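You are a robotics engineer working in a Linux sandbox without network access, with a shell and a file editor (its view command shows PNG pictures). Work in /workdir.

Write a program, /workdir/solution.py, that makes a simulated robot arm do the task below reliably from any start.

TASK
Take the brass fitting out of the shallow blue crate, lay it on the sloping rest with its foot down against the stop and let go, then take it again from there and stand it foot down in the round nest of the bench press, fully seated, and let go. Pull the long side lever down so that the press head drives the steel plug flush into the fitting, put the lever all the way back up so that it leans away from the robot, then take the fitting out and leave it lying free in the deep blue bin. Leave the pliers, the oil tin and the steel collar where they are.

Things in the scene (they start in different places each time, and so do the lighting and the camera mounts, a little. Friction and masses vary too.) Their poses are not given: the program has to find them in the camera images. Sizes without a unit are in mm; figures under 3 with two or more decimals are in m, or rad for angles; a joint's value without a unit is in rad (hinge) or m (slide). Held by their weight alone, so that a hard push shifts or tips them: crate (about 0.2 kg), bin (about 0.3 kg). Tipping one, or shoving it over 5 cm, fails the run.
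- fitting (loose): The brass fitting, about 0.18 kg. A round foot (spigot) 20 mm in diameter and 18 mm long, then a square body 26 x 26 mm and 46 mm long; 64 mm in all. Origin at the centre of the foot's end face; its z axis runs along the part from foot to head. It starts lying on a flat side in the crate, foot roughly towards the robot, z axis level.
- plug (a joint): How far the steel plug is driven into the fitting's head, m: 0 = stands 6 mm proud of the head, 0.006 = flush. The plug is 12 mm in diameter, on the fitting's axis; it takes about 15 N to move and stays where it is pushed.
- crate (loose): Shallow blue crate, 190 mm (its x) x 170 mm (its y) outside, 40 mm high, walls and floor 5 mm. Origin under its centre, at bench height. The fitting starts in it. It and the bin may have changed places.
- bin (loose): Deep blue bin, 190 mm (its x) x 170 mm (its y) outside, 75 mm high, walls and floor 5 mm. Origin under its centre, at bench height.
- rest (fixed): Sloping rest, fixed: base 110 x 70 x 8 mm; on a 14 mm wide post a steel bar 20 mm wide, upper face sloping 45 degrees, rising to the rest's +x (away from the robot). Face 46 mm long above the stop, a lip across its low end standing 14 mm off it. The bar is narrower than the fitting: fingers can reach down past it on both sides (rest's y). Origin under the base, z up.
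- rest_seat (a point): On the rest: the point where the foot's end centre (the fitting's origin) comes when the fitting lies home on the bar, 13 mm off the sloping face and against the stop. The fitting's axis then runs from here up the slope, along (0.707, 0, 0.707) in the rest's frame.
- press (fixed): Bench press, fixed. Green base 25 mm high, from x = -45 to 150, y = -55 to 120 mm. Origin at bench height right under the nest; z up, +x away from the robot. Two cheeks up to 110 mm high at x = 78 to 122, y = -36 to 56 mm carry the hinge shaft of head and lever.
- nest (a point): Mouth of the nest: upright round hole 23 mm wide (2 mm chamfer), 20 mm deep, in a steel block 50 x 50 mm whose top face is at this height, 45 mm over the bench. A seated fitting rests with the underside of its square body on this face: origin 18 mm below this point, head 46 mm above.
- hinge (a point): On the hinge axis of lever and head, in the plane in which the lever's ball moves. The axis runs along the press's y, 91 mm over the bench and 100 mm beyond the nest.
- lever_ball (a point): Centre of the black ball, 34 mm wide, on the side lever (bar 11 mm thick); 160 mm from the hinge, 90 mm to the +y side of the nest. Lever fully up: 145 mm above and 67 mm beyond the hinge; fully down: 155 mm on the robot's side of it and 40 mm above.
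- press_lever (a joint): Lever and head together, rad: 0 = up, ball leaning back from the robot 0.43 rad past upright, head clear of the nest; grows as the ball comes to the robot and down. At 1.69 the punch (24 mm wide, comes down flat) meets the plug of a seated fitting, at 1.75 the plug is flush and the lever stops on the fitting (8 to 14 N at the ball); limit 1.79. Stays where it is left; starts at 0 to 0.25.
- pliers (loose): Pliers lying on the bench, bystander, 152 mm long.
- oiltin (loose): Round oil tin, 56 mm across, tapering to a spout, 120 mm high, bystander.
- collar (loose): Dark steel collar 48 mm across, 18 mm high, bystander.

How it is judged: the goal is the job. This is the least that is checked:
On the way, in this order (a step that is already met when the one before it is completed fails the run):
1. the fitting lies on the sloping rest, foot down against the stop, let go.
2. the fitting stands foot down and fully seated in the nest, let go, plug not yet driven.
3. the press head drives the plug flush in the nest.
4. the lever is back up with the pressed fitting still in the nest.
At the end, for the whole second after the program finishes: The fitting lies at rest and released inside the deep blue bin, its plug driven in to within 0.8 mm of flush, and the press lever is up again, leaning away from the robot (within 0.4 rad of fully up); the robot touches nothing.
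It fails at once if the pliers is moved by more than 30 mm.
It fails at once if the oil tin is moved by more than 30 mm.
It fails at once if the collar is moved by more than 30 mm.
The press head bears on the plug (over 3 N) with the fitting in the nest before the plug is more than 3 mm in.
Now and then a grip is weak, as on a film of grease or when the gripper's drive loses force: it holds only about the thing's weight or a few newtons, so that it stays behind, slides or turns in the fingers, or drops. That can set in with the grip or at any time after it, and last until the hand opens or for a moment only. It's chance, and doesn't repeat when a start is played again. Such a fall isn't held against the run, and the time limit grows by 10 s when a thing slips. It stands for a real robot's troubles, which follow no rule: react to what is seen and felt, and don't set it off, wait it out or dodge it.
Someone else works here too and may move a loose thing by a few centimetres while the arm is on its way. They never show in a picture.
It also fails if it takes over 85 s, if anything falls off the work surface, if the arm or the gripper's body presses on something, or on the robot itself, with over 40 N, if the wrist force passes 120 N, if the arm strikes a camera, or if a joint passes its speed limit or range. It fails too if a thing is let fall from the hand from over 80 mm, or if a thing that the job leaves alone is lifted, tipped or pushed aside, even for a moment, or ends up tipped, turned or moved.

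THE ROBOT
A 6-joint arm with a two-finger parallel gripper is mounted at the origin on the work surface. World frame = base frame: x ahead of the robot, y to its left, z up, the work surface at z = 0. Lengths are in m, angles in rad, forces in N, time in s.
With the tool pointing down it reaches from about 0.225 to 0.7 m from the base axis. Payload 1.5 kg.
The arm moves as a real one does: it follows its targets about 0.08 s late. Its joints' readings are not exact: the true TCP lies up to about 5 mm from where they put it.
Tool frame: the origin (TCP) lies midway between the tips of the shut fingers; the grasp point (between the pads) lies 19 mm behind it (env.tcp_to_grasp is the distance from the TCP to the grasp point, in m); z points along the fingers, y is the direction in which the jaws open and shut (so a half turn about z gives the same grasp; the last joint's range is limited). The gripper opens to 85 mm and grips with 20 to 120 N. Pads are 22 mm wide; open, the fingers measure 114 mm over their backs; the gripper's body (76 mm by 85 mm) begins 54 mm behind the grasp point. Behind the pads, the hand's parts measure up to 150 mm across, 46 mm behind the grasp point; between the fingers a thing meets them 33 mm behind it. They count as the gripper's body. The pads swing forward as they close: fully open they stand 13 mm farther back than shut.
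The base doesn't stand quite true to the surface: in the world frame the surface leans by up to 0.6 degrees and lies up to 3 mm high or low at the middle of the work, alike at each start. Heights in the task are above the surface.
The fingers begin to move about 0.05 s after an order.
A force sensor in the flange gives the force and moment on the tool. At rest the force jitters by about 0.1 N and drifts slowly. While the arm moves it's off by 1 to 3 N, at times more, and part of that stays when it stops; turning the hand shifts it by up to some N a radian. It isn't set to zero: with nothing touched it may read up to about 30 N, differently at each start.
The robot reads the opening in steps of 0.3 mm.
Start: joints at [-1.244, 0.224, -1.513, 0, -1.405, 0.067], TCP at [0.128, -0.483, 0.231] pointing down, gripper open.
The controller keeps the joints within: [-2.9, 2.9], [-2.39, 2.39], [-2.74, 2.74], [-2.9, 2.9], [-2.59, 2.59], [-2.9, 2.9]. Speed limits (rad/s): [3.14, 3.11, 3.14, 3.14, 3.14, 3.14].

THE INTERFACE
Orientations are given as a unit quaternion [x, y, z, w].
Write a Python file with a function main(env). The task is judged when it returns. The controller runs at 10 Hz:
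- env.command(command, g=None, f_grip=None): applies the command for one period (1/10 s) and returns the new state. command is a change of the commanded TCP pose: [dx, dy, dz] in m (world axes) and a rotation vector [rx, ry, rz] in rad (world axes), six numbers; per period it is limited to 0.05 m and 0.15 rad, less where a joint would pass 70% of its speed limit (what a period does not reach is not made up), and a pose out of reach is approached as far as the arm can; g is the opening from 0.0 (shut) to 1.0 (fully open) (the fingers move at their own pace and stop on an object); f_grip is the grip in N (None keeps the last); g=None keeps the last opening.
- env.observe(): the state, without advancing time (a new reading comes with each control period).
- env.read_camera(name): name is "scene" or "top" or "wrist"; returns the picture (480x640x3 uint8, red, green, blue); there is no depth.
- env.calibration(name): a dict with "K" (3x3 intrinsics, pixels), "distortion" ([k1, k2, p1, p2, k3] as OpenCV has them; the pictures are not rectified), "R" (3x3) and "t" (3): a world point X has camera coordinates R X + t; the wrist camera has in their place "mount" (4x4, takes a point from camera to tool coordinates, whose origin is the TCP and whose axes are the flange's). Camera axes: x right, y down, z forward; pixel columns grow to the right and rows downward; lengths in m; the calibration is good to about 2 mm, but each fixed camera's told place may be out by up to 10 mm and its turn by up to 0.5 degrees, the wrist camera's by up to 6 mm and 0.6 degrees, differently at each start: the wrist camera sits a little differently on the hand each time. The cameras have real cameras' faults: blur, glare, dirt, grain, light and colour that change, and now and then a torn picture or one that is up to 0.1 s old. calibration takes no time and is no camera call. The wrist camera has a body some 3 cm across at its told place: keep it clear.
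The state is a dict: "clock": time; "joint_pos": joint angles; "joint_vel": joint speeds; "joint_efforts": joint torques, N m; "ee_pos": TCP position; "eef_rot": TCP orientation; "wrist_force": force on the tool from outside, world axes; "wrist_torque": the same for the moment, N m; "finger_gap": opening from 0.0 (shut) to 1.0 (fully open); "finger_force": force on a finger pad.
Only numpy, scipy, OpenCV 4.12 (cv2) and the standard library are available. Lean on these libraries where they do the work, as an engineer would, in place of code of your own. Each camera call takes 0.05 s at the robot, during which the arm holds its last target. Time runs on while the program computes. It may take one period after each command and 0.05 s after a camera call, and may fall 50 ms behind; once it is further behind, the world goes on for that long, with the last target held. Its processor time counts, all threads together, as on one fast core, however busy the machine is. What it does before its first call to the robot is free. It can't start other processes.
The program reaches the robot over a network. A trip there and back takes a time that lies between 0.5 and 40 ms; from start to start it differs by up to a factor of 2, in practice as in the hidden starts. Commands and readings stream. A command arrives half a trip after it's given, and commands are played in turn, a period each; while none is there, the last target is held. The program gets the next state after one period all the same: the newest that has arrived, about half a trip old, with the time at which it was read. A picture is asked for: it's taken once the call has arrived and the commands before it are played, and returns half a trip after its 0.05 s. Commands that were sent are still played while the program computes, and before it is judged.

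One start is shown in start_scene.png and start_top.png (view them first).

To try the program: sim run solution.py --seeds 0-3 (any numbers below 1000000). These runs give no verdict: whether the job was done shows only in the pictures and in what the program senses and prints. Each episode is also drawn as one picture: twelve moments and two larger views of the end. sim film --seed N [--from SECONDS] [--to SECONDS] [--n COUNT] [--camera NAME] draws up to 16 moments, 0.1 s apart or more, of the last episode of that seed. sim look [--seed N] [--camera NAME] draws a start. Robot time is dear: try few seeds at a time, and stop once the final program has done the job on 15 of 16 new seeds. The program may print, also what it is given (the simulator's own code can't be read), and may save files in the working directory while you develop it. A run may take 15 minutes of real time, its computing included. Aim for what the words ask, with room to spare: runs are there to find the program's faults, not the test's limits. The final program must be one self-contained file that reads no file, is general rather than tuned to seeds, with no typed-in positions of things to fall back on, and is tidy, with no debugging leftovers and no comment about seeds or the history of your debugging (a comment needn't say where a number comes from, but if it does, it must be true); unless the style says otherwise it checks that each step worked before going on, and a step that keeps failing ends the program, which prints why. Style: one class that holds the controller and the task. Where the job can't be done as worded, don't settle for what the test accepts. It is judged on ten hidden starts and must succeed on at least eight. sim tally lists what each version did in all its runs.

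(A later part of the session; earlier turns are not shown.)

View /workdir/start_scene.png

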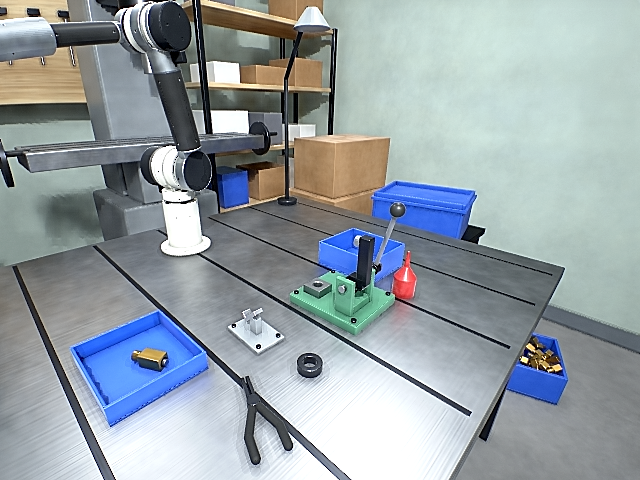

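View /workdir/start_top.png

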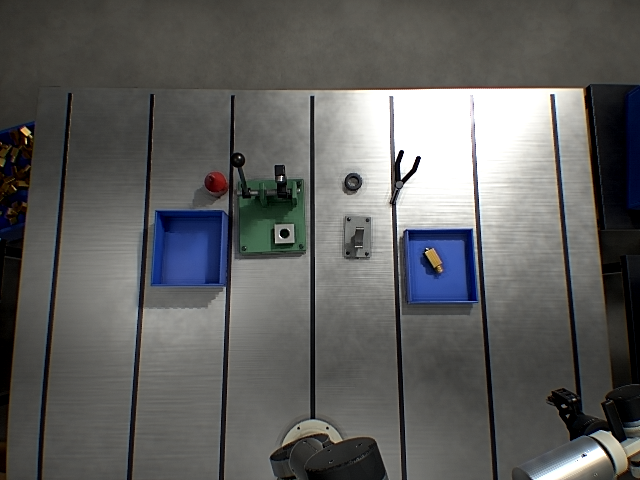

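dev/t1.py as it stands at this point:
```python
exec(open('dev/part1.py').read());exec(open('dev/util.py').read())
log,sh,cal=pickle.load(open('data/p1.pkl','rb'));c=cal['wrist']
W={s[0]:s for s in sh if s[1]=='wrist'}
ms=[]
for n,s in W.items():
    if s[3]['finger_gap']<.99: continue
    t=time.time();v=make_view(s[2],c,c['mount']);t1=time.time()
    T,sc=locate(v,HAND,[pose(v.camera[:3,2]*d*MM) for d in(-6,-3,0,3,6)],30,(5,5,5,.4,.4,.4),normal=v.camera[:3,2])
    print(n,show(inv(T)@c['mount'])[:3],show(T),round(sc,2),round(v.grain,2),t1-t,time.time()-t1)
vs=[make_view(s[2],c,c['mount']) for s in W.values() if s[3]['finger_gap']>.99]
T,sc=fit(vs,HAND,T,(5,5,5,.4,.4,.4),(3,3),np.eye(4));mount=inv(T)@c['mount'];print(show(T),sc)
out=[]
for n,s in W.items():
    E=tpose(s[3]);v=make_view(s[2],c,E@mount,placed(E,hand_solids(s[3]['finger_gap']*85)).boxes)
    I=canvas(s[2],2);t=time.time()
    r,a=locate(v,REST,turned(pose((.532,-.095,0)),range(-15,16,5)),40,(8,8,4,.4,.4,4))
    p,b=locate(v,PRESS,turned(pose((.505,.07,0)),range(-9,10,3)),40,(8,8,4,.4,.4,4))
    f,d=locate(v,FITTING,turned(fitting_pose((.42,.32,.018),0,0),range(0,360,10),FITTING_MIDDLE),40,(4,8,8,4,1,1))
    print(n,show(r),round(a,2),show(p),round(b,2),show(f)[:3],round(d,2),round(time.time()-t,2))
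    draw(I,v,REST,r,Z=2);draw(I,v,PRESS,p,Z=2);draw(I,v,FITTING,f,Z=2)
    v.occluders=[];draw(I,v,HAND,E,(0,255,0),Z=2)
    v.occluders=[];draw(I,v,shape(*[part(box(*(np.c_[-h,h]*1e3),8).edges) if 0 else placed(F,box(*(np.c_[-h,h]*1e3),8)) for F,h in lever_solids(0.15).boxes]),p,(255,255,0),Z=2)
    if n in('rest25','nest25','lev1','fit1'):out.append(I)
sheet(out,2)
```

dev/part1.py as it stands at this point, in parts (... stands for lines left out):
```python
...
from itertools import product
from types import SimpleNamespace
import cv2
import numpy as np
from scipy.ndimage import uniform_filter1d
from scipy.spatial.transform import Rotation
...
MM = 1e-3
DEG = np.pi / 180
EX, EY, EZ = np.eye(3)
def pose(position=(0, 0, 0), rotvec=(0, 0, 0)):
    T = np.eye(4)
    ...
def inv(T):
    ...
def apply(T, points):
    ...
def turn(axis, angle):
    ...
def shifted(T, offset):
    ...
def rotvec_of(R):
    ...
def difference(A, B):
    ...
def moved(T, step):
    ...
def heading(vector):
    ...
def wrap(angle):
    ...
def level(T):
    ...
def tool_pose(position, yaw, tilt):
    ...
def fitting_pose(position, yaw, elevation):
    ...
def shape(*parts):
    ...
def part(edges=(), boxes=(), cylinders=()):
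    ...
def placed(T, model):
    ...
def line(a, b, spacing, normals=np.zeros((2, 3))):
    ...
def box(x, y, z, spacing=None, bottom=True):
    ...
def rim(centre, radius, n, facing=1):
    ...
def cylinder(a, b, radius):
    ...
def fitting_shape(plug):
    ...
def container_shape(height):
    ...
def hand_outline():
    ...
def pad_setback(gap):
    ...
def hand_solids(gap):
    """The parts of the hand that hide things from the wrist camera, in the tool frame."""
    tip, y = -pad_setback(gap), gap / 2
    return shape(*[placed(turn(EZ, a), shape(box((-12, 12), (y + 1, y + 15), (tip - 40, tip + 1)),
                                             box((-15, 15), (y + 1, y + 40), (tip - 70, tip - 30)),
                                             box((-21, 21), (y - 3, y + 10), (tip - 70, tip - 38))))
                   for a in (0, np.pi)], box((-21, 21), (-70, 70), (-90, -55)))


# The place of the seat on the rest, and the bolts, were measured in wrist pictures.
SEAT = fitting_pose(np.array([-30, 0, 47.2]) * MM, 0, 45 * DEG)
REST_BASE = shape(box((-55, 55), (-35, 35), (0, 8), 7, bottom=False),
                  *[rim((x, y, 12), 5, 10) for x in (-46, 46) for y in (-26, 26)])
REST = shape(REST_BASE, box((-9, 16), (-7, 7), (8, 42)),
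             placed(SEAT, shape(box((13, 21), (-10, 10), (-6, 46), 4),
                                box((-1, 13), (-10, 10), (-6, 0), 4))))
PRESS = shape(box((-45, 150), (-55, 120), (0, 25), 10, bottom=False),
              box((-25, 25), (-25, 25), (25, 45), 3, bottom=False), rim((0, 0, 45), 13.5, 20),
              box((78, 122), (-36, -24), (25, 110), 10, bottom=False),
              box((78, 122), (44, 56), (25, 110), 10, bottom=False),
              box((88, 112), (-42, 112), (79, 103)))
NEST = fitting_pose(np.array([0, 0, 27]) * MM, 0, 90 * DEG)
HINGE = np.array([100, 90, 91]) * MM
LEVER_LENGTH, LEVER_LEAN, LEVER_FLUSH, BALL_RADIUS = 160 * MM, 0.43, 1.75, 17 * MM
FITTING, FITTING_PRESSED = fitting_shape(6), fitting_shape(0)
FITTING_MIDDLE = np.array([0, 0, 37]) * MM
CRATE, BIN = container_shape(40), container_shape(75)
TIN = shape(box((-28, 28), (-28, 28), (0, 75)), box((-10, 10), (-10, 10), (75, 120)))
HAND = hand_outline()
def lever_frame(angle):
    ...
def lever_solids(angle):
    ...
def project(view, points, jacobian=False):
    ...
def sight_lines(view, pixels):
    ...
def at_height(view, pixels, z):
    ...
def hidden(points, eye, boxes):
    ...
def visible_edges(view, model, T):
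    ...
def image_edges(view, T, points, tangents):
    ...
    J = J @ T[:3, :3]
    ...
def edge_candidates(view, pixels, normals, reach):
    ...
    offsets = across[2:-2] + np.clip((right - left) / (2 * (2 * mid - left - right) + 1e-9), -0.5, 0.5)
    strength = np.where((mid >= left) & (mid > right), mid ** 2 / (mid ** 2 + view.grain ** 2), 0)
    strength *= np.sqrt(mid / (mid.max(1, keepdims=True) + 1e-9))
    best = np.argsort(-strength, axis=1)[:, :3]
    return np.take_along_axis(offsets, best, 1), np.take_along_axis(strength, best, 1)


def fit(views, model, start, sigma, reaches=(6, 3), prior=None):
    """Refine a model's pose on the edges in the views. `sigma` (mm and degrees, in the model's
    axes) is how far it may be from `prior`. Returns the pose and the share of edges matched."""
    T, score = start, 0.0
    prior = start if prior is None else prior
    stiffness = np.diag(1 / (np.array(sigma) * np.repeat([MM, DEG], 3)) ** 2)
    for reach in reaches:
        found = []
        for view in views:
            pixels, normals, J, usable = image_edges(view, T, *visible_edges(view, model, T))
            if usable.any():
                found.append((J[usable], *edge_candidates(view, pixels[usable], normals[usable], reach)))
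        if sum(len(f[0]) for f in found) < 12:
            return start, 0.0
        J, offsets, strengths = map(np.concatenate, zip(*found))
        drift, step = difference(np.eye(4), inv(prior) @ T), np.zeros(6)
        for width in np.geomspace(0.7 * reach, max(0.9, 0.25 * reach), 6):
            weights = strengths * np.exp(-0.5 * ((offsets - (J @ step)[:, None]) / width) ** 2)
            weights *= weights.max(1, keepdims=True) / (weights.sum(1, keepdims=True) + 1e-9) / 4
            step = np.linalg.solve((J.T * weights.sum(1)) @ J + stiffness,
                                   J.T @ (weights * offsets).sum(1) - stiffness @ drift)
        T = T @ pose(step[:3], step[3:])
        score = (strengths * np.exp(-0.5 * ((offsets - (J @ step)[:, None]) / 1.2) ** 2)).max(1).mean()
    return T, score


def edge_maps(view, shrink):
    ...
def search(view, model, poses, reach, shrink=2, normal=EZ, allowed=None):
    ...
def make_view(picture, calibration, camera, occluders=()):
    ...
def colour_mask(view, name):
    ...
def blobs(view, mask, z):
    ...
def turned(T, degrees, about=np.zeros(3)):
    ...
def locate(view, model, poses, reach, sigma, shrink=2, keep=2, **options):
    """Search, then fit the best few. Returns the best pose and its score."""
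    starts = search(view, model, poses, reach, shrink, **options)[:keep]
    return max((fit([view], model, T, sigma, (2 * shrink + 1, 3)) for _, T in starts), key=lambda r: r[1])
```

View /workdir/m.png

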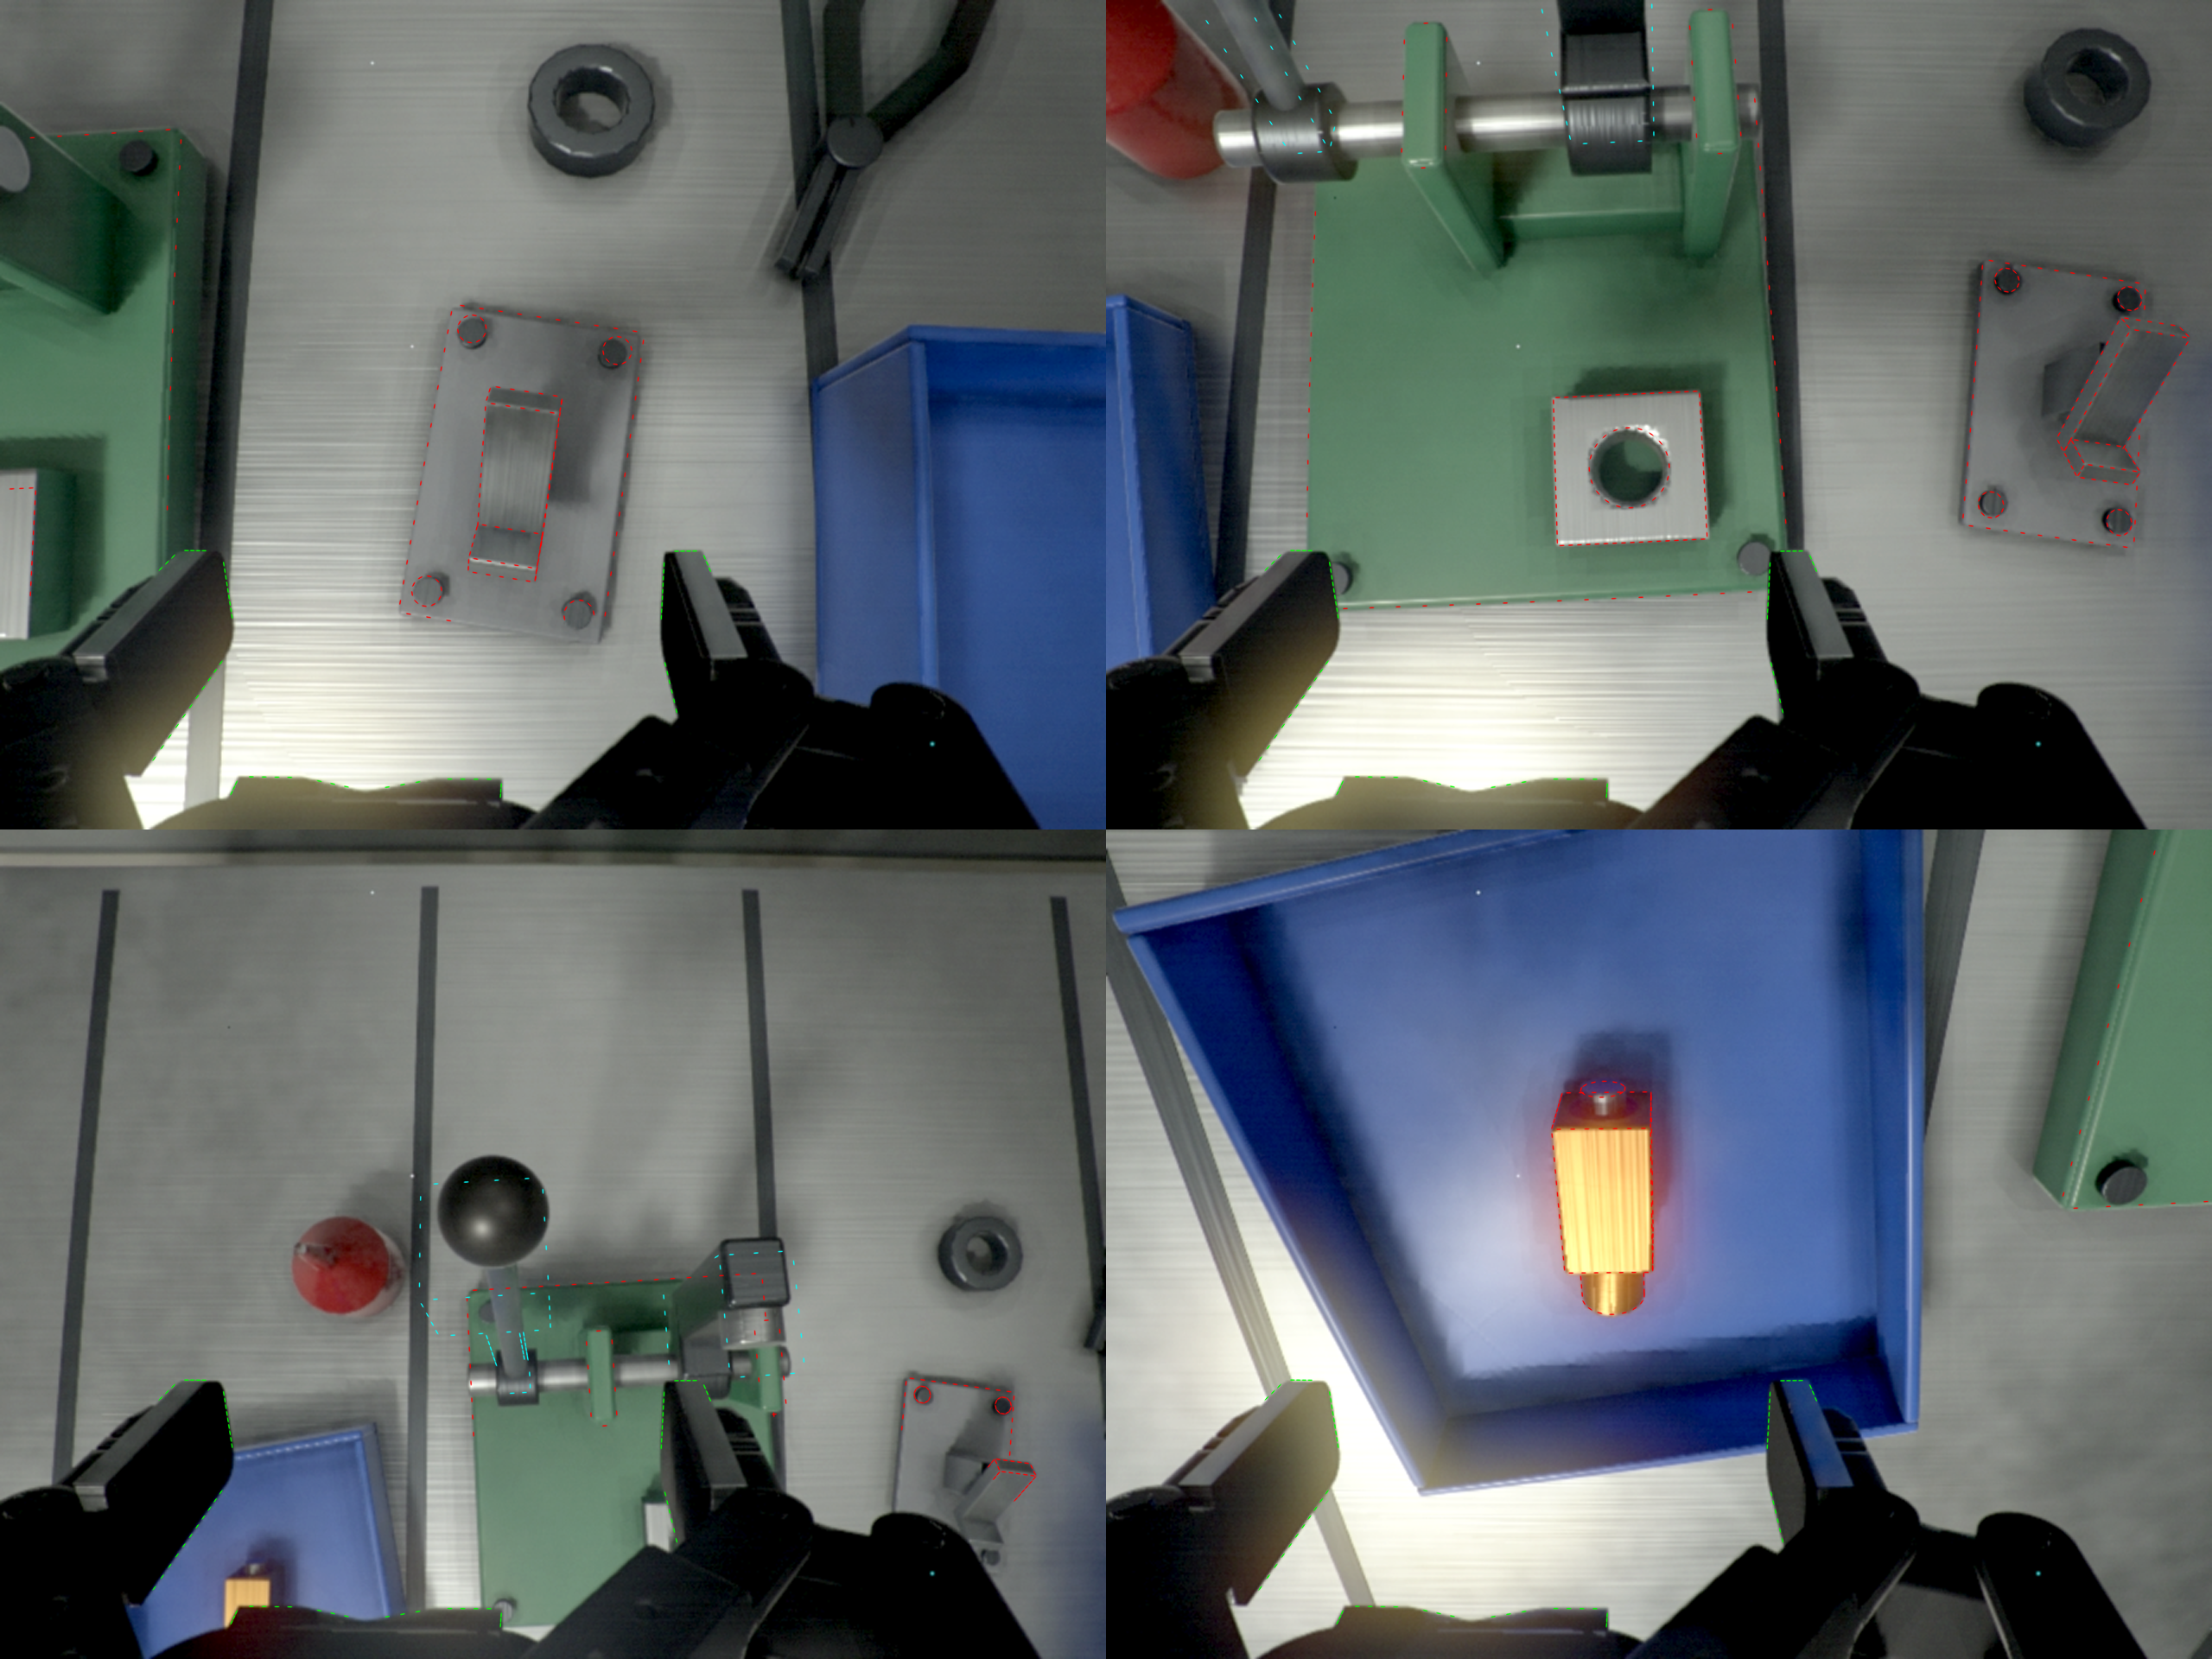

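```bash
cd /workdir; cat > dev/t2.py <<'E'
exec(open('dev/part1.py').read());exec(open('dev/util.py').read())
log,sh,cal=pickle.load(open('data/p1.pkl','rb'));c=cal['wrist']
W={s[0]:s for s in sh if s[1]=='wrist'}
mount=inv(pose(np.array([-1.5,-3.6,-3.1])*MM,np.array([.1,.15,-.1])*DEG))@c['mount']
names=['rest0','rest25','rest45','restL','restR','restY','g03','g0','nest25','nest45']
V=[make_view(W[n][2],c,tpose(W[n][3])@mount,placed(tpose(W[n][3]),hand_solids(W[n][3]['finger_gap']*85)).boxes) for n in names]
def mk(p):
    S=fitting_pose(np.array([p[0],0,p[1]])*MM,0,45*DEG)
    return shape(box((-p[2],p[2]),(-p[3],p[3]),(0,p[4]),7,bottom=False),*[rim((x,y,p[5]),p[6],10) for x in(-p[7],p[7]) for y in(-p[8],p[8])],box((-9,16),(-7,7),(8,42)),
       placed(S,shape(box((13,p[9]),(-p[11],p[11]),(-p[10],46),4),box((-1,13),(-p[11],p[11]),(-p[10],0),4))))
T0=pose((.5385,-.107,-.003),EZ*-8.5*DEG)
def ev(p,sz=2,pr=False):
    m=mk(p);r=[fit([v],m,T0,(8,8,sz,.3,.3,4),(7,3,3)) for v in V]
    if pr:
        for n,(T,s) in zip(names,r):print(n,show(T),round(s,2))
    return np.mean([s for _,s in r])
p=np.array([-30,47.2,55,35,8,12,5,46,26,21,6,10.]);b=ev(p);print(b)
for st in(1,.5,.5,.25):
  for i in range(len(p)):
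    for d in(st,-st):
        q=p.copy();q[i]+=d;e=ev(q)
        if e>b+.0005:p,b=q,e;break
  print(p,b)
ev(p,4,True)
E
python3 dev/t2.py
cat > dev/t3.py <<'E'
exec(open('dev/part1.py').read());exec(open('dev/util.py').read())
log,sh,cal=pickle.load(open('data/p1.pkl','rb'));c=cal['top'];out=[]
for i in list(range(1,7))+list(range(9,45)):
    im=cv2.imread(f'pics/look_{i}.png')[...,::-1].copy();t=time.time()
    v=make_view(im,c,fixedcam(c));I=canvas(im[120:340,130:510],1,1)
    g=blobs(v,colour_mask(v,'green'),.025);bl=blobs(v,colour_mask(v,'blue'),.05);br=blobs(v,colour_mask(v,'brass'),.025);rd=blobs(v,colour_mask(v,'red'),.04)
    mid=np.array([52.5,32.5,25])*MM
    p,ps=locate(v,PRESS,turned(pose(g[0].centre-mid),range(-20,21,4),mid),16,(10,10,1,.1,.1,4),shrink=1)
    allowed=np.ones((480,640),np.float32)
    for b in [g[0]]+bl[:2]: cv2.fillConvexPoly(allowed,cv2.convexHull(b.contour),0)
    allowed=cv2.erode(allowed,np.ones((21,21)))
    mid=(bl[0].centre+bl[1].centre)/2*[1,1,0]
    r=search(v,REST,turned(pose(mid),range(-24,25,4)),(110,70),1,allowed=allowed)
    R,rs=fit([v],REST,r[0][1],(5,5,1,.1,.1,3),(2,2))
    print(i,[int(b.area/100) for b in g[:2]],[int(b.area/100) for b in bl[:3]],[int(b.area) for b in br[:3]],[int(b.area) for b in rd[:2]],show(p)[[0,1,5]],round(ps,2),show(R)[[0,1,5]],round(r[0][0],2),round(max([s for s,T in r if np.linalg.norm(T[:3,3]-R[:3,3])>.02]+[0]),2),round(time.time()-t,2))
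    o=np.array([130,120]);draw(I,v,PRESS,p,o=o);draw(I,v,REST,R,o=o)
    for b in bl[:2]+br[:1]+rd[:1]: cv2.drawContours(I,[b.contour-o],0,(0,255,255))
    out.append(I)
sheet(out,6)
E
python3 dev/t3.py
```

View /workdir/m.png

```text
0.6228875277970681
[-29.   46.2  55.   34.    7.   11.    5.   45.   25.   20.    6.   10. ] 0.6638411585046374
[-29.   46.2  54.5  34.    7.   11.5   5.5  44.5  25.   20.    6.5  10. ] 0.6919373715961885
[-29.   45.7  54.   34.    7.5  11.5   5.5  44.5  25.   20.    6.5  10. ] 0.7005569005266381
[-29.   45.7  54.   34.    7.5  11.5   5.5  44.5  25.   20.    6.5  10. ] 0.7005569005266381
rest0 [ 537.8 -106.4   -2.     0.2    0.2   -8.2] 0.67
rest25 [ 538.1 -106.4   -5.1    0.1   -0.    -8.3] 0.73
rest45 [ 539.  -105.8   -3.7    0.1   -0.    -8. ] 0.71
restL [ 537.6 -105.5   -2.3    0.3    0.3   -8.5] 0.66
restR [ 538.1 -107.6   -1.8    0.1    0.    -8.5] 0.64
restY [ 538.5 -107.7   -4.4    0.    -0.    -8.2] 0.67
g03 [ 537.6 -106.7   -6.     0.    -0.    -8.2] 0.75
g0 [ 536.3 -106.4   -3.4    0.1    0.    -8.2] 0.75
nest25 [ 536.9 -105.4   -3.1    0.1   -0.    -8.2] 0.69
nest45 [ 537.4 -106.1   -2.8    0.1   -0.1   -8.1] 0.74
1 [276] [364, 344, 5] [906, 828] [2353] [501.9  75.    2.9] 0.85 [533.3 -94.2  -7.5] 0.43 0.34 0.09
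2 [257, 18] [376, 332, 14] [1034] [2459] [524.2  89.   -4.7] 0.76 [610.7 239.6  -3.4] 0.3 0.27 0.08
3 [282] [370, 280, 4] [971] [181] [542.5  66.1  -8.6] 0.81 [ 538.8 -104.6   -5.4] 0.37 0.33 0.07
4 [288] [372, 332, 1] [2211, 1077, 915] [2861] [526.6  60.2  -0.9] 0.83 [527.1 -86.3   7.8] 0.41 0.38 0.07
5 [281] [377, 343, 12] [962, 903] [2184] [519.1  94.5  -0.5] 0.79 [ 646.9 -232.5  -14.2] 0.36 0.34 0.07
6 [285] [381, 332, 8] [870] [2467] [492.5 103.3  -0.8] 0.71 [672.5 244.6  -9.2] 0.3 0.26 0.07
9 [258, 9] [380, 349, 12] [2405, 828] [2467] [528.4  68.4  -6.1] 0.85 [ 509.7 -108.6    9. ] 0.41 0.35 0.06
10 [289] [390, 322, 11] [1020, 174, 86] [2713] [522.5 102.4   1.2] 0.84 [504.2 -62.5  -7.1] 0.41 0.23 0.07
11 [266] [366, 331, 3] [579, 118, 101] [2460] [517.2  77.6  -2.1] 0.82 [567.4 230.6  -4. ] 0.35 0.22 0.06
12 [284] [373, 333, 5] [1138, 126, 100] [2463] [551.3  83.5  -6.1] 0.79 [556.6 -66.5 -11. ] 0.41 0.3 0.07
13 [170, 2] [365, 314, 2] [402] [1744] [509.5  75.6   4.5] 0.87 [ 506.9 -117.7    2.4] 0.48 0.31 0.06
14 [270] [355, 350, 6] [1085, 221, 94] [2685] [536.   84.5  -1.4] 0.83 [508.2 -82.2  -2.4] 0.45 0.34 0.07
15 [172, 1] [362, 319, 6] [1447, 727] [2088] [502.6  88.7  -3.2] 0.85 [401.9 225.5  -6.4] 0.33 0.31 0.06
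16 [277] [362, 356, 8] [1099, 128] [2333] [544.5 106.9  -3.2] 0.82 [550.1 -84.4  -7.9] 0.44 0.23 0.08
17 [264] [374, 321, 16] [834, 94] [2501] [512.9  69.2  -4.9] 0.81 [ 550.6 -121.4   -4. ] 0.48 0.35 0.06
18 [277] [361, 344, 2] [938] [2509] [481.1  61.2   5.1] 0.78 [515.5 -90.5   4.6] 0.31 0.29 0.07
19 [280] [376, 345, 5] [1728, 1066, 203] [2757] [526.8  52.2  -5.8] 0.8 [551.7 -96.4   0.1] 0.44 0.33 0.06
20 [282] [362, 338, 4] [6099, 372, 159] [2540] [546.2  71.8  -7. ] 0.74 [561.7 -89.    3. ] 0.41 0.36 0.06
21 [262] [346, 331, 11] [966, 845, 181] [2508] [503.1  99.1  -7. ] 0.8 [517.3 -69.5  -1.5] 0.44 0.28 0.07
22 [255] [364, 351, 27] [1009, 173] [2621] [501.5  93.6  -2.9] 0.82 [513.1 -89.4   4.1] 0.37 0.34 0.07
23 [293] [381, 340, 13] [964] [2113] [486.  117.2  -1.4] 0.81 [495.9 -58.9  -7.7] 0.41 0.33 0.07
24 [272] [394, 353, 34] [1079] [2296] [492.9  64.4  -1.7] 0.82 [499.9 213.1   8.3] 0.41 0.38 0.06
25 [264] [377, 283, 3] [930, 99] [2066, 151] [544.4  85.6  -8. ] 0.81 [533.4 -95.2  -0.9] 0.44 0.26 0.07
26 [276] [369, 339, 26] [444] [2471, 112] [503.1  62.5  -0.9] 0.86 [489.9 -95.2 -11.6] 0.39 0.35 0.06
27 [287] [359, 323, 12] [940] [2282] [546.3  74.7  -1. ] 0.79 [ 556.4 -101.2    3.6] 0.34 0.27 0.06
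28 [275] [377, 324, 117] [1023, 192] [2453] [540.5  71.   -5.3] 0.77 [ 526.7 -106.4   -1.5] 0.35 0.33 0.07
29 [283] [363, 337, 6] [3689, 1066] [2364] [525.5  78.6  -0.9] 0.87 [ 557.7 -109.9    3.6] 0.5 0.34 0.06
30 [271] [363, 328, 27] [839, 93] [2156] [500.9  71.3  -5.9] 0.83 [483.3 -87.2  -8.4] 0.44 0.31 0.07
31 [295] [358, 350, 1] [1130, 196, 123] [1545] [508.2  47.1   4.8] 0.82 [ 541.1 -108.6    7.9] 0.36 0.33 0.07
32 [264] [381, 334, 11] [898] [2504] [511.   84.3  -4.5] 0.8 [504.5 -91.1   2.5] 0.46 0.25 0.06
33 [254, 5] [360, 350, 7] [865] [2636] [491.9  86.8   0.6] 0.72 [ 655.1 -188.7    0.7] 0.31 0.25 0.07
34 [113, 34] [381, 208, 7] [691, 529, 510] [2335] [515.8  73.    1.5] 0.86 [533.5 234.4  -3.5] 0.44 0.43 0.06
35 [283] [388, 358, 6] [981] [2940, 328] [511.6  74.1  -3.2] 0.83 [ 531.6 -120.5    4.4] 0.43 0.34 0.07
36 [281] [374, 329, 4] [738, 365, 128] [2688, 282] [494.3  80.7  -7.3] 0.8 [501.4 -74.2   7.7] 0.45 0.34 0.07
37 [273] [388, 357, 10] [2104, 867] [2852] [510.8  78.8   1.4] 0.76 [ 510.1 -118.4   -8.9] 0.36 0.31 0.07
38 [254, 3] [387, 330, 6] [908] [2389] [520.9  99.2   2.4] 0.8 [545.  -78.4  -9.2] 0.41 0.29 0.08
39 [292] [388, 293, 3] [889] [2594] [512.   49.9  -0.1] 0.75 [ 491.7 -103.6   -4.6] 0.46 0.24 0.07
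40 [273] [382, 328, 22] [958] [2489] [530.6  58.5  -2.7] 0.81 [ 547.3 -109.7   -3.4] 0.48 0.33 0.07
41 [61, 10] [336, 330, 36] [1061, 274] [2373] [540.  110.5   3.3] 0.52 [510.4 -89.    1. ] 0.39 0.37 0.07
42 [288] [372, 332, 5] [2697, 879, 196] [2493] [516.   73.8  -4.5] 0.85 [405.8 212.3  -7.9] 0.38 0.34 0.08
43 [72, 14] [388, 342, 5] [774, 276] [1923] [506.5  94.7  -4.1] 0.83 [601.9  42.3  -1. ] 0.44 0.42 0.07
44 [298] [397, 336, 6] [849] [2346] [510.2 112.6  -1. ] 0.81 [548.7 -75.4   0.7] 0.4 0.32 0.07
```

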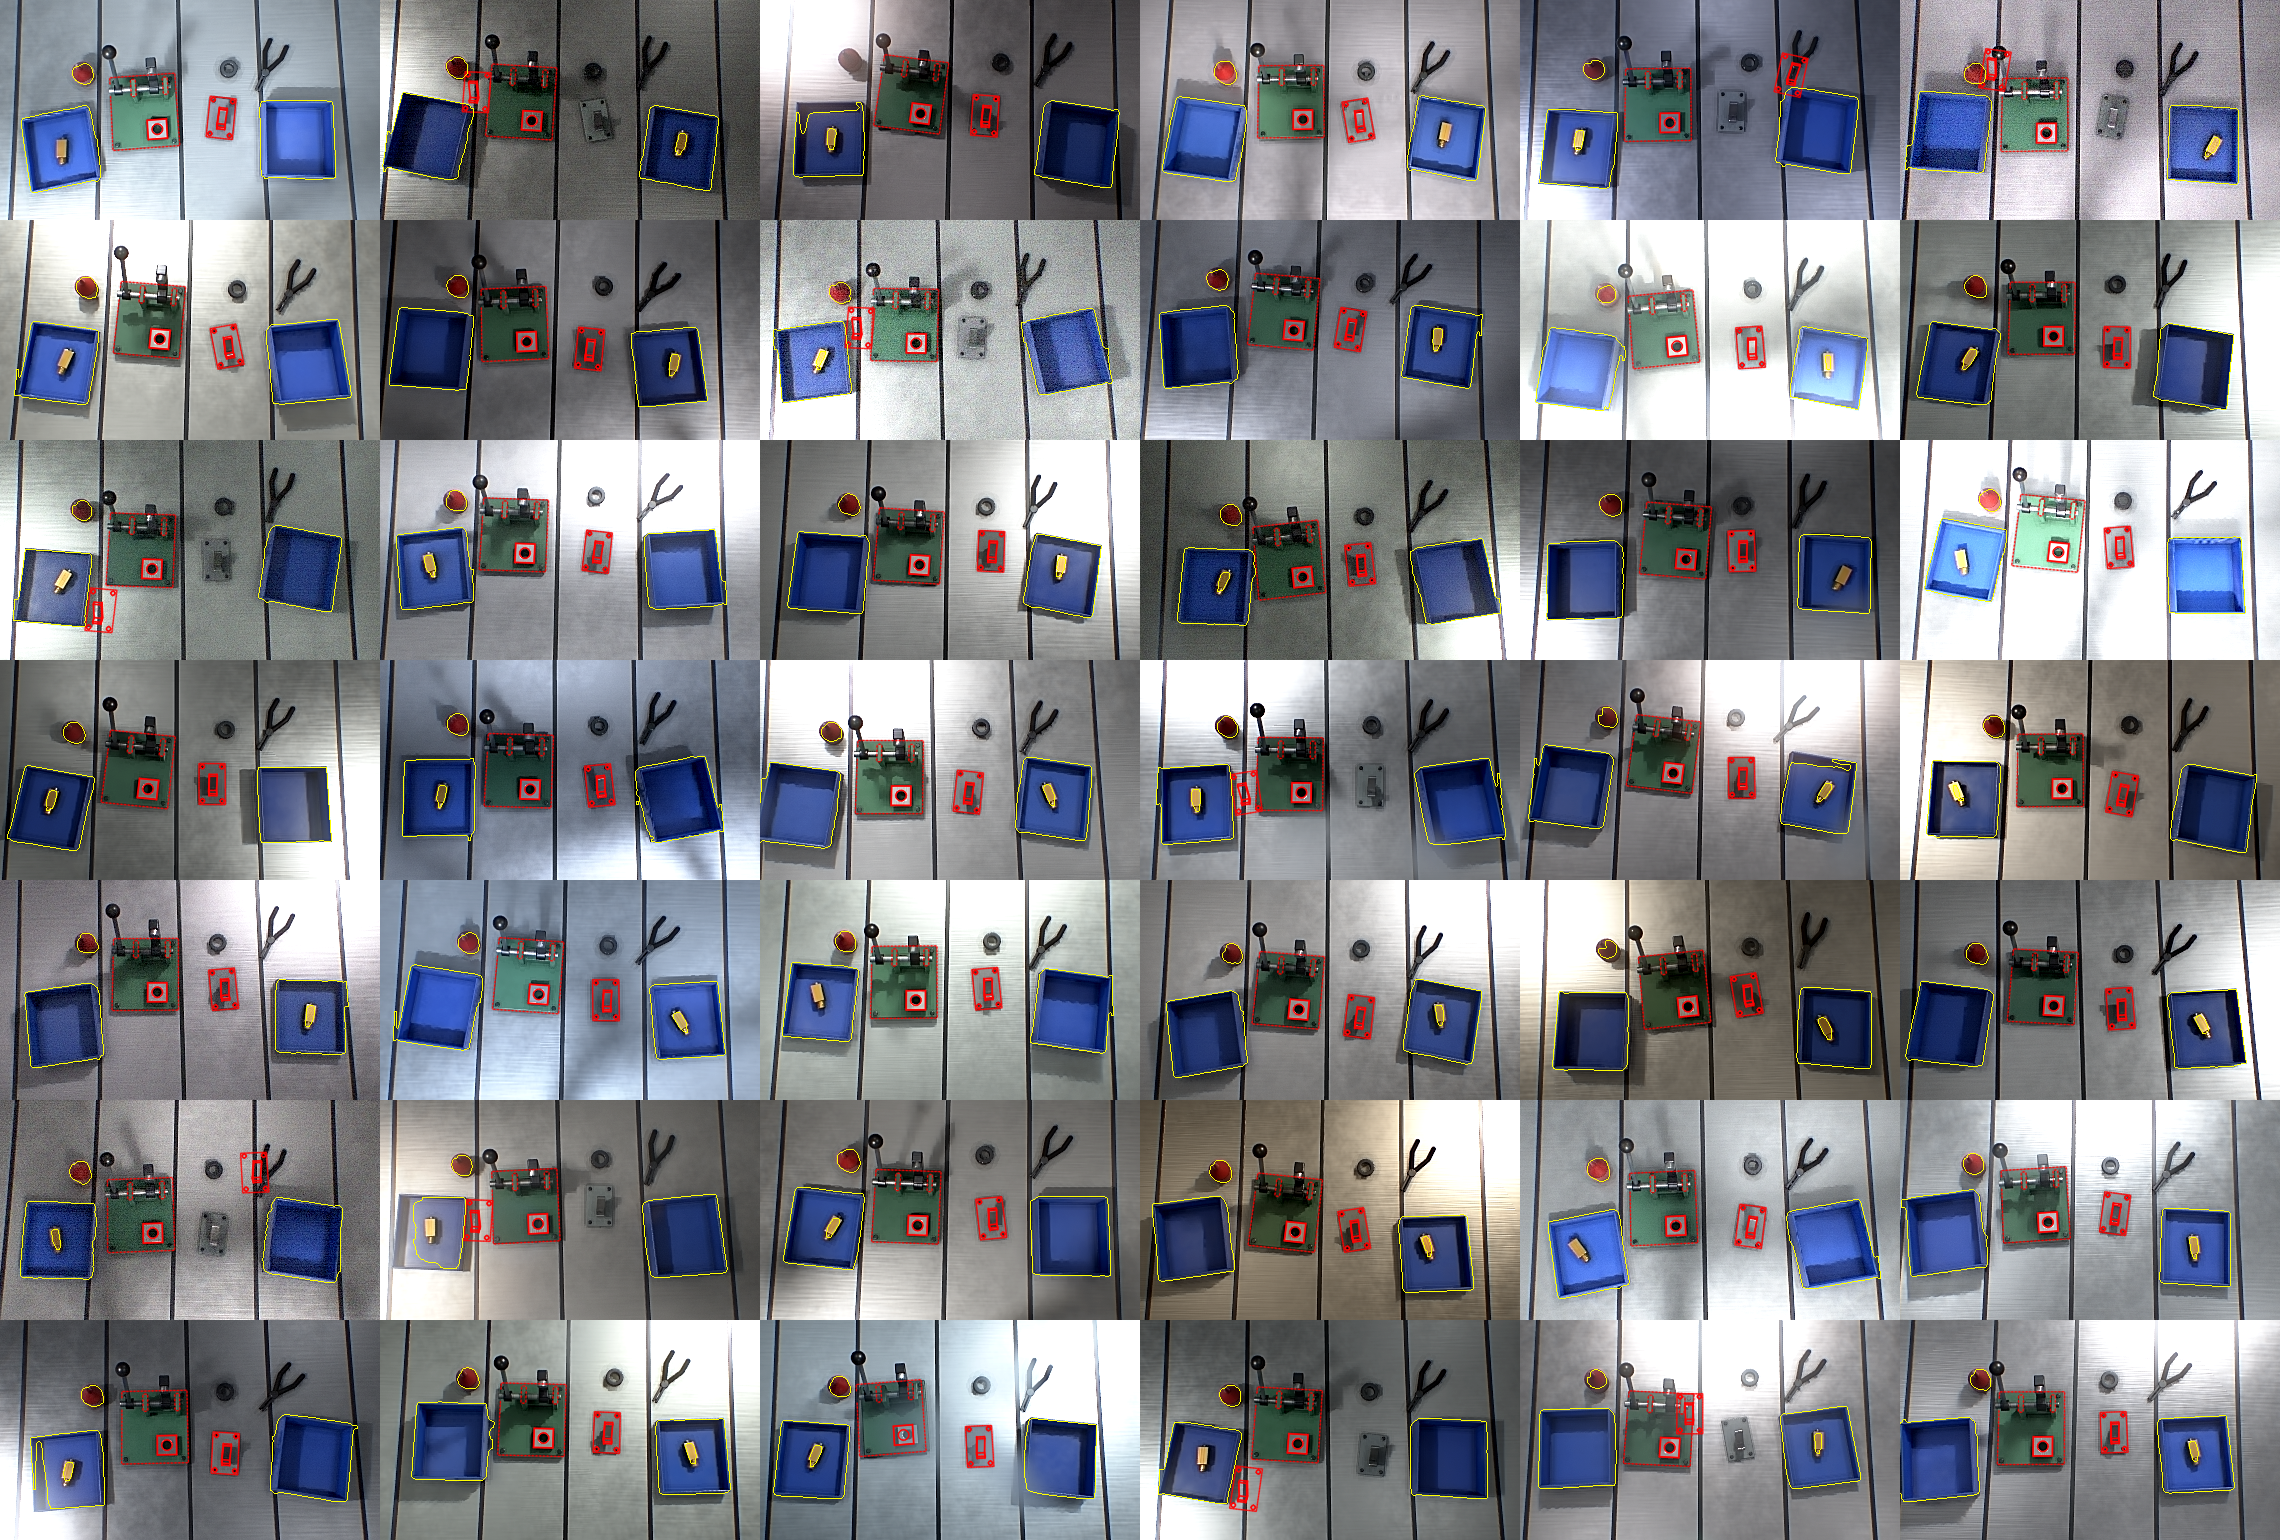

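```bash
cd /workdir; python3 - <<'E'
s=open('dev/part1.py').read()
a=s.index("SEAT = fitting_pose");b=s.index("PRESS = shape")
s=s[:a]+'''SEAT = fitting_pose(np.array([-29.2, 0, 46]) * MM, 0, 45 * DEG)
REST_BOLTS = np.array([(x, y, 11.5) for x in (-44.7, 44.7) for y in (-25, 25)])
REST = shape(box((-54.3, 54.3), (-34.2, 34.2), (0, 7.5), 7, bottom=False),
             *[rim(bolt, 5.4, 10) for bolt in REST_BOLTS], box((-9, 16), (-7, 7), (8, 42)),
             placed(SEAT, shape(box((13, 20.5), (-10, 10), (-6, 46), 4),
                                box((-1, 13), (-10, 10), (-6, 0), 4))))
'''+s[b:]
s=s.replace("(2 * shrink + 1, 3)) for","(2 * shrink + 1, 3, 3)) for").replace("reaches=(6, 3)","reaches=(6, 3, 3)")
s+='''

def bolt_map(view, poses):
    """How much each pixel, taken as the rest's centre, has a dark dot at all four bolts."""
    grey = cv2.GaussianBlur(view.tone.mean(2), (0, 0), 1.1)
    xx, yy, xy = (cv2.Sobel(grey, -1, *order) for order in ((2, 0), (0, 2), (1, 1)))
    dots = cv2.dilate(np.maximum((xx + yy) / 2 - np.hypot((xx - yy) / 2, xy), 0), np.ones((3, 3)))
    dots /= dots + 2 * view.grain
    best = np.zeros_like(dots)
    for T in poses:
        offsets = np.rint(project(view, T[:3, 3]) - project(view, apply(T, REST_BOLTS * MM))).astype(int)
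        best = np.maximum(best, np.prod([np.roll(dots, o, (1, 0)) for o in offsets], axis=0))
    return np.sqrt(best)


def corners(boxes):
    signs = np.array(list(product((-1, 1), repeat=3)))
    return [apply(frame, signs * half) for frame, half in boxes]


def silhouette(view, boxes):
    mask = np.zeros(view.tone.shape[:2], np.uint8)
    for points in corners(boxes):
        cv2.fillConvexPoly(mask, cv2.convexHull(np.rint(project(view, points)).astype(np.int32)), 1)
    return mask
'''
open('dev/part1.py','w').write(s)
s=open('dev/t3.py').read()
a=s.index("    allowed=np.ones");b=s.index("    R,rs=")
s=s[:a]+'''    cs=[max((locate(v,m,turned(pose(b.centre*[1,1,0]),range(-30,31,4)),20,(10,10,1,.1,.1,4),shrink=1) for m in [M]),key=lambda r:r[1]) for b in bl[:2] for M in (CRATE,BIN)]
    free=1-cv2.dilate(silhouette(v,placed(p,PRESS).boxes+placed(cs[0][0],BIN).boxes+placed(cs[2][0],BIN).boxes),np.ones((25,25)))
    ps_=turned(pose(p[:3,3]*[1,0,0]),range(-24,25,4))
    r=search(v,REST,ps_,(170,80),1,allowed=bolt_map(v,ps_)*free)
    print('   ',[round(c_[1],2) for c_ in cs],end='')
'''+s[b:]
s=s.replace("    out.append","    draw(I,v,BIN,cs[1][0],(0,255,0),o=o);draw(I,v,CRATE,cs[2][0],(0,255,0),o=o)\n    out.append").replace("bl[:2]+br","br")
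open('dev/t3.py','w').write(s)
E
python3 dev/t3.py
```

```text
    [np.float64(0.74), np.float64(0.65), np.float64(0.76), np.float64(0.72)]1 [276] [364, 344, 5] [906, 828] [2353] [501.9  75.    2.8] 0.85 [532.1 -94.3  -7.7] 0.32 0 0.21
    [np.float64(0.69), np.float64(0.81), np.float64(0.62), np.float64(0.56)]2 [257, 18] [376, 332, 14] [1034] [2459] [524.2  88.9  -4.8] 0.76 [528.  -81.4   7.3] 0.21 0 0.15
    [np.float64(0.65), np.float64(0.71), np.float64(0.76), np.float64(0.68)]3 [282] [370, 280, 4] [971] [181] [542.5  66.   -8.6] 0.81 [ 542.2 -105.    -7.6] 0.25 0 0.15
    [np.float64(0.79), np.float64(0.64), np.float64(0.65), np.float64(0.68)]4 [288] [372, 332, 1] [2211, 1077, 915] [2861] [526.5  60.2  -0.8] 0.83 [525.5 -86.1   8.2] 0.31 0 0.15
    [np.float64(0.66), np.float64(0.63), np.float64(0.74), np.float64(0.8)]5 [281] [377, 343, 12] [962, 903] [2184] [519.1  94.5  -0.5] 0.79 [551.5 -69.9  -2.2] 0.29 0 0.15
    [np.float64(0.72), np.float64(0.71), np.float64(0.72), np.float64(0.72)]6 [285] [381, 332, 8] [870] [2467] [492.4 103.1  -0.7] 0.71 [536.  -71.5 -11.8] 0.12 0 0.15
    [np.float64(0.74), np.float64(0.71), np.float64(0.81), np.float64(0.6)]9 [258, 9] [380, 349, 12] [2405, 828] [2467] [528.4  68.3  -6.2] 0.85 [ 510.2 -108.6    8.8] 0.32 0 0.15
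    [np.float64(0.78), np.float64(0.88), np.float64(0.84), np.float64(0.74)]10 [289] [390, 322, 11] [1020, 174, 86] [2713] [522.5 102.5   1.2] 0.83 [504.8 -62.9  -8.2] 0.31 0 0.15
    [np.float64(0.66), np.float64(0.62), np.float64(0.75), np.float64(0.61)]11 [266] [366, 331, 3] [579, 118, 101] [2460] [517.2  77.6  -2.1] 0.82 [534.8 -70.4  -4.1] 0.13 0 0.15
    [np.float64(0.73), np.float64(0.66), np.float64(0.64), np.float64(0.65)]12 [284] [373, 333, 5] [1138, 126, 100] [2463] [551.4  83.4  -5.9] 0.79 [556.3 -66.4 -11.1] 0.27 0 0.16
    [np.float64(0.74), np.float64(0.74), np.float64(0.71), np.float64(0.71)]13 [170, 2] [365, 314, 2] [402] [1744] [509.5  75.6   4.5] 0.87 [ 506.5 -117.7    3.1] 0.31 0 0.15
    [np.float64(0.8), np.float64(0.65), np.float64(0.72), np.float64(0.72)]14 [270] [355, 350, 6] [1085, 221, 94] [2685] [535.9  84.4  -1.3] 0.83 [508.7 -82.2  -1.6] 0.33 0 0.15
    [np.float64(0.67), np.float64(0.56), np.float64(0.77), np.float64(0.67)]15 [172, 1] [362, 319, 6] [1447, 727] [2088] [502.6  88.8  -3.4] 0.85 [527.5 -82.3   0.3] 0.15 0 0.15
    [np.float64(0.74), np.float64(0.69), np.float64(0.73), np.float64(0.57)]16 [277] [362, 356, 8] [1099, 128] [2333] [544.6 106.8  -3.1] 0.82 [551.6 -85.   -7.8] 0.27 0 0.16
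    [np.float64(0.72), np.float64(0.66), np.float64(0.71), np.float64(0.62)]17 [264] [374, 321, 16] [834, 94] [2501] [512.9  69.2  -5. ] 0.8 [ 551.1 -121.5   -3.9] 0.27 0 0.16
    [np.float64(0.75), np.float64(0.71), np.float64(0.58), np.float64(0.59)]18 [277] [361, 344, 2] [938] [2509] [481.1  61.2   5.1] 0.78 [518.4 -90.4   4.3] 0.19 0 0.16
    [np.float64(0.82), np.float64(0.88), np.float64(0.7), np.float64(0.74)]19 [280] [376, 345, 5] [1728, 1066, 203] [2757] [526.7  52.3  -5.9] 0.8 [552.  -96.3   0.2] 0.38 0 0.16
    [np.float64(0.82), np.float64(0.71), np.float64(0.81), np.float64(0.73)]20 [282] [362, 338, 4] [6099, 372, 159] [2540] [546.3  71.8  -7.5] 0.74 [561.9 -89.4   2.1] 0.26 0 0.16
    [np.float64(0.67), np.float64(0.67), np.float64(0.9), np.float64(0.81)]21 [262] [346, 331, 11] [966, 845, 181] [2508] [503.   99.1  -6.9] 0.8 [517.5 -69.7  -2.3] 0.29 0 0.16
    [np.float64(0.66), np.float64(0.64), np.float64(0.77), np.float64(0.62)]22 [255] [364, 351, 27] [1009, 173] [2621] [501.6  93.5  -2.7] 0.82 [511.7 -89.3   5.8] 0.22 0 0.16
    [np.float64(0.74), np.float64(0.8), np.float64(0.73), np.float64(0.76)]23 [293] [381, 340, 13] [964] [2113] [486.  117.2  -1.4] 0.81 [495.2 -58.9  -7.8] 0.3 0 0.16
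    [np.float64(0.7), np.float64(0.82), np.float64(0.8), np.float64(0.77)]24 [272] [394, 353, 34] [1079] [2296] [492.9  64.4  -1.7] 0.82 [ 510.4 -116.9   -2.7] 0.27 0 0.16
    [np.float64(0.73), np.float64(0.76), np.float64(0.71), np.float64(0.57)]25 [264] [377, 283, 3] [930, 99] [2066, 151] [544.4  85.5  -8.2] 0.81 [535.5 -95.5  -0.8] 0.23 0 0.16
    [np.float64(0.73), np.float64(0.62), np.float64(0.74), np.float64(0.74)]26 [276] [369, 339, 26] [444] [2471, 112] [503.1  62.5  -0.9] 0.86 [491.9 -96.3 -13.7] 0.3 0 0.17
    [np.float64(0.68), np.float64(0.6), np.float64(0.6), np.float64(0.69)]27 [287] [359, 323, 12] [940] [2282] [546.3  74.7  -1. ] 0.79 [ 558.6 -101.4    3.3] 0.18 0 0.16
    [np.float64(0.79), np.float64(0.7), np.float64(0.72), np.float64(0.72)]28 [275] [377, 324, 117] [1023, 192] [2453] [540.8  71.2  -5.9] 0.77 [ 527.6 -106.2   -1.3] 0.26 0 0.17
    [np.float64(0.67), np.float64(0.66), np.float64(0.73), np.float64(0.67)]29 [283] [363, 337, 6] [3689, 1066] [2364] [525.5  78.6  -0.9] 0.87 [ 558.7 -110.4    3.8] 0.41 0 0.16
    [np.float64(0.69), np.float64(0.68), np.float64(0.74), np.float64(0.69)]30 [271] [363, 328, 27] [839, 93] [2156] [500.9  71.3  -6. ] 0.83 [484.1 -87.7  -8.4] 0.28 0 0.16
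    [np.float64(0.72), np.float64(0.83), np.float64(0.72), np.float64(0.64)]31 [295] [358, 350, 1] [1130, 196, 123] [1545] [508.2  47.2   4.8] 0.82 [ 542.2 -108.7    7.6] 0.21 0 0.16
    [np.float64(0.66), np.float64(0.8), np.float64(0.76), np.float64(0.74)]32 [264] [381, 334, 11] [898] [2504] [511.   84.5  -4.7] 0.8 [506.2 -91.1   3.3] 0.33 0 0.17
    [np.float64(0.6), np.float64(0.59), np.float64(0.72), np.float64(0.58)]33 [254, 5] [360, 350, 7] [865] [2636] [491.9  86.8   0.7] 0.72 [490.5 -73.4  -7.6] 0.12 0 0.17
    [np.float64(0.77), np.float64(0.64), np.float64(0.88), np.float64(0.66)]34 [113, 34] [381, 208, 7] [691, 529, 510] [2335] [515.8  73.    1.5] 0.86 [566.  -90.9  -1.7] 0.31 0 0.17
    [np.float64(0.74), np.float64(0.74), np.float64(0.83), np.float64(0.75)]35 [283] [388, 358, 6] [981] [2940, 328] [511.6  74.1  -3.3] 0.83 [ 531.3 -120.6    4.5] 0.34 0 0.18
    [np.float64(0.67), np.float64(0.74), np.float64(0.74), np.float64(0.76)]36 [281] [374, 329, 4] [738, 365, 128] [2688, 282] [494.3  80.7  -7.3] 0.8 [502.4 -74.4   7.7] 0.31 0 0.17
    [np.float64(0.61), np.float64(0.75), np.float64(0.83), np.float64(0.59)]37 [273] [388, 357, 10] [2104, 867] [2852] [510.8  78.8   1.4] 0.76 [ 509.2 -118.   -10.5] 0.22 0 0.16
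    [np.float64(0.61), np.float64(0.8), np.float64(0.74), np.float64(0.72)]38 [254, 3] [387, 330, 6] [908] [2389] [520.9  99.1   2.7] 0.79 [546.3 -78.7  -8.8] 0.23 0 0.16
    [np.float64(0.66), np.float64(0.56), np.float64(0.85), np.float64(0.76)]39 [292] [388, 293, 3] [889] [2594] [512.1  50.   -0.4] 0.75 [ 491.9 -103.6   -4.5] 0.32 0 0.16
    [np.float64(0.68), np.float64(0.69), np.float64(0.8), np.float64(0.66)]40 [273] [382, 328, 22] [958] [2489] [530.6  58.5  -2.7] 0.81 [ 548.1 -110.    -3.6] 0.36 0 0.16
    [np.float64(0.7), np.float64(0.67), np.float64(0.7), np.float64(0.59)]41 [61, 10] [336, 330, 36] [1061, 274] [2373] [539.8 111.7   7.8] 0.52 [510.8 -89.1   1.9] 0.17 0 0.16
    [np.float64(0.74), np.float64(0.68), np.float64(0.69), np.float64(0.74)]42 [288] [372, 332, 5] [2697, 879, 196] [2493] [516.   73.8  -4.5] 0.85 [ 486.6 -123.5   -6. ] 0.26 0 0.16
    [np.float64(0.73), np.float64(0.75), np.float64(0.82), np.float64(0.63)]43 [72, 14] [388, 342, 5] [774, 276] [1923] [506.5  94.7  -4.2] 0.84 [531.9 -85.5   8.9] 0.26 0 0.16
    [np.float64(0.56), np.float64(0.8), np.float64(0.72), np.float64(0.66)]44 [298] [397, 336, 6] [849] [2346] [510.2 112.6  -1. ] 0.8 [548.8 -75.4  -0.2] 0.23 0 0.16
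```

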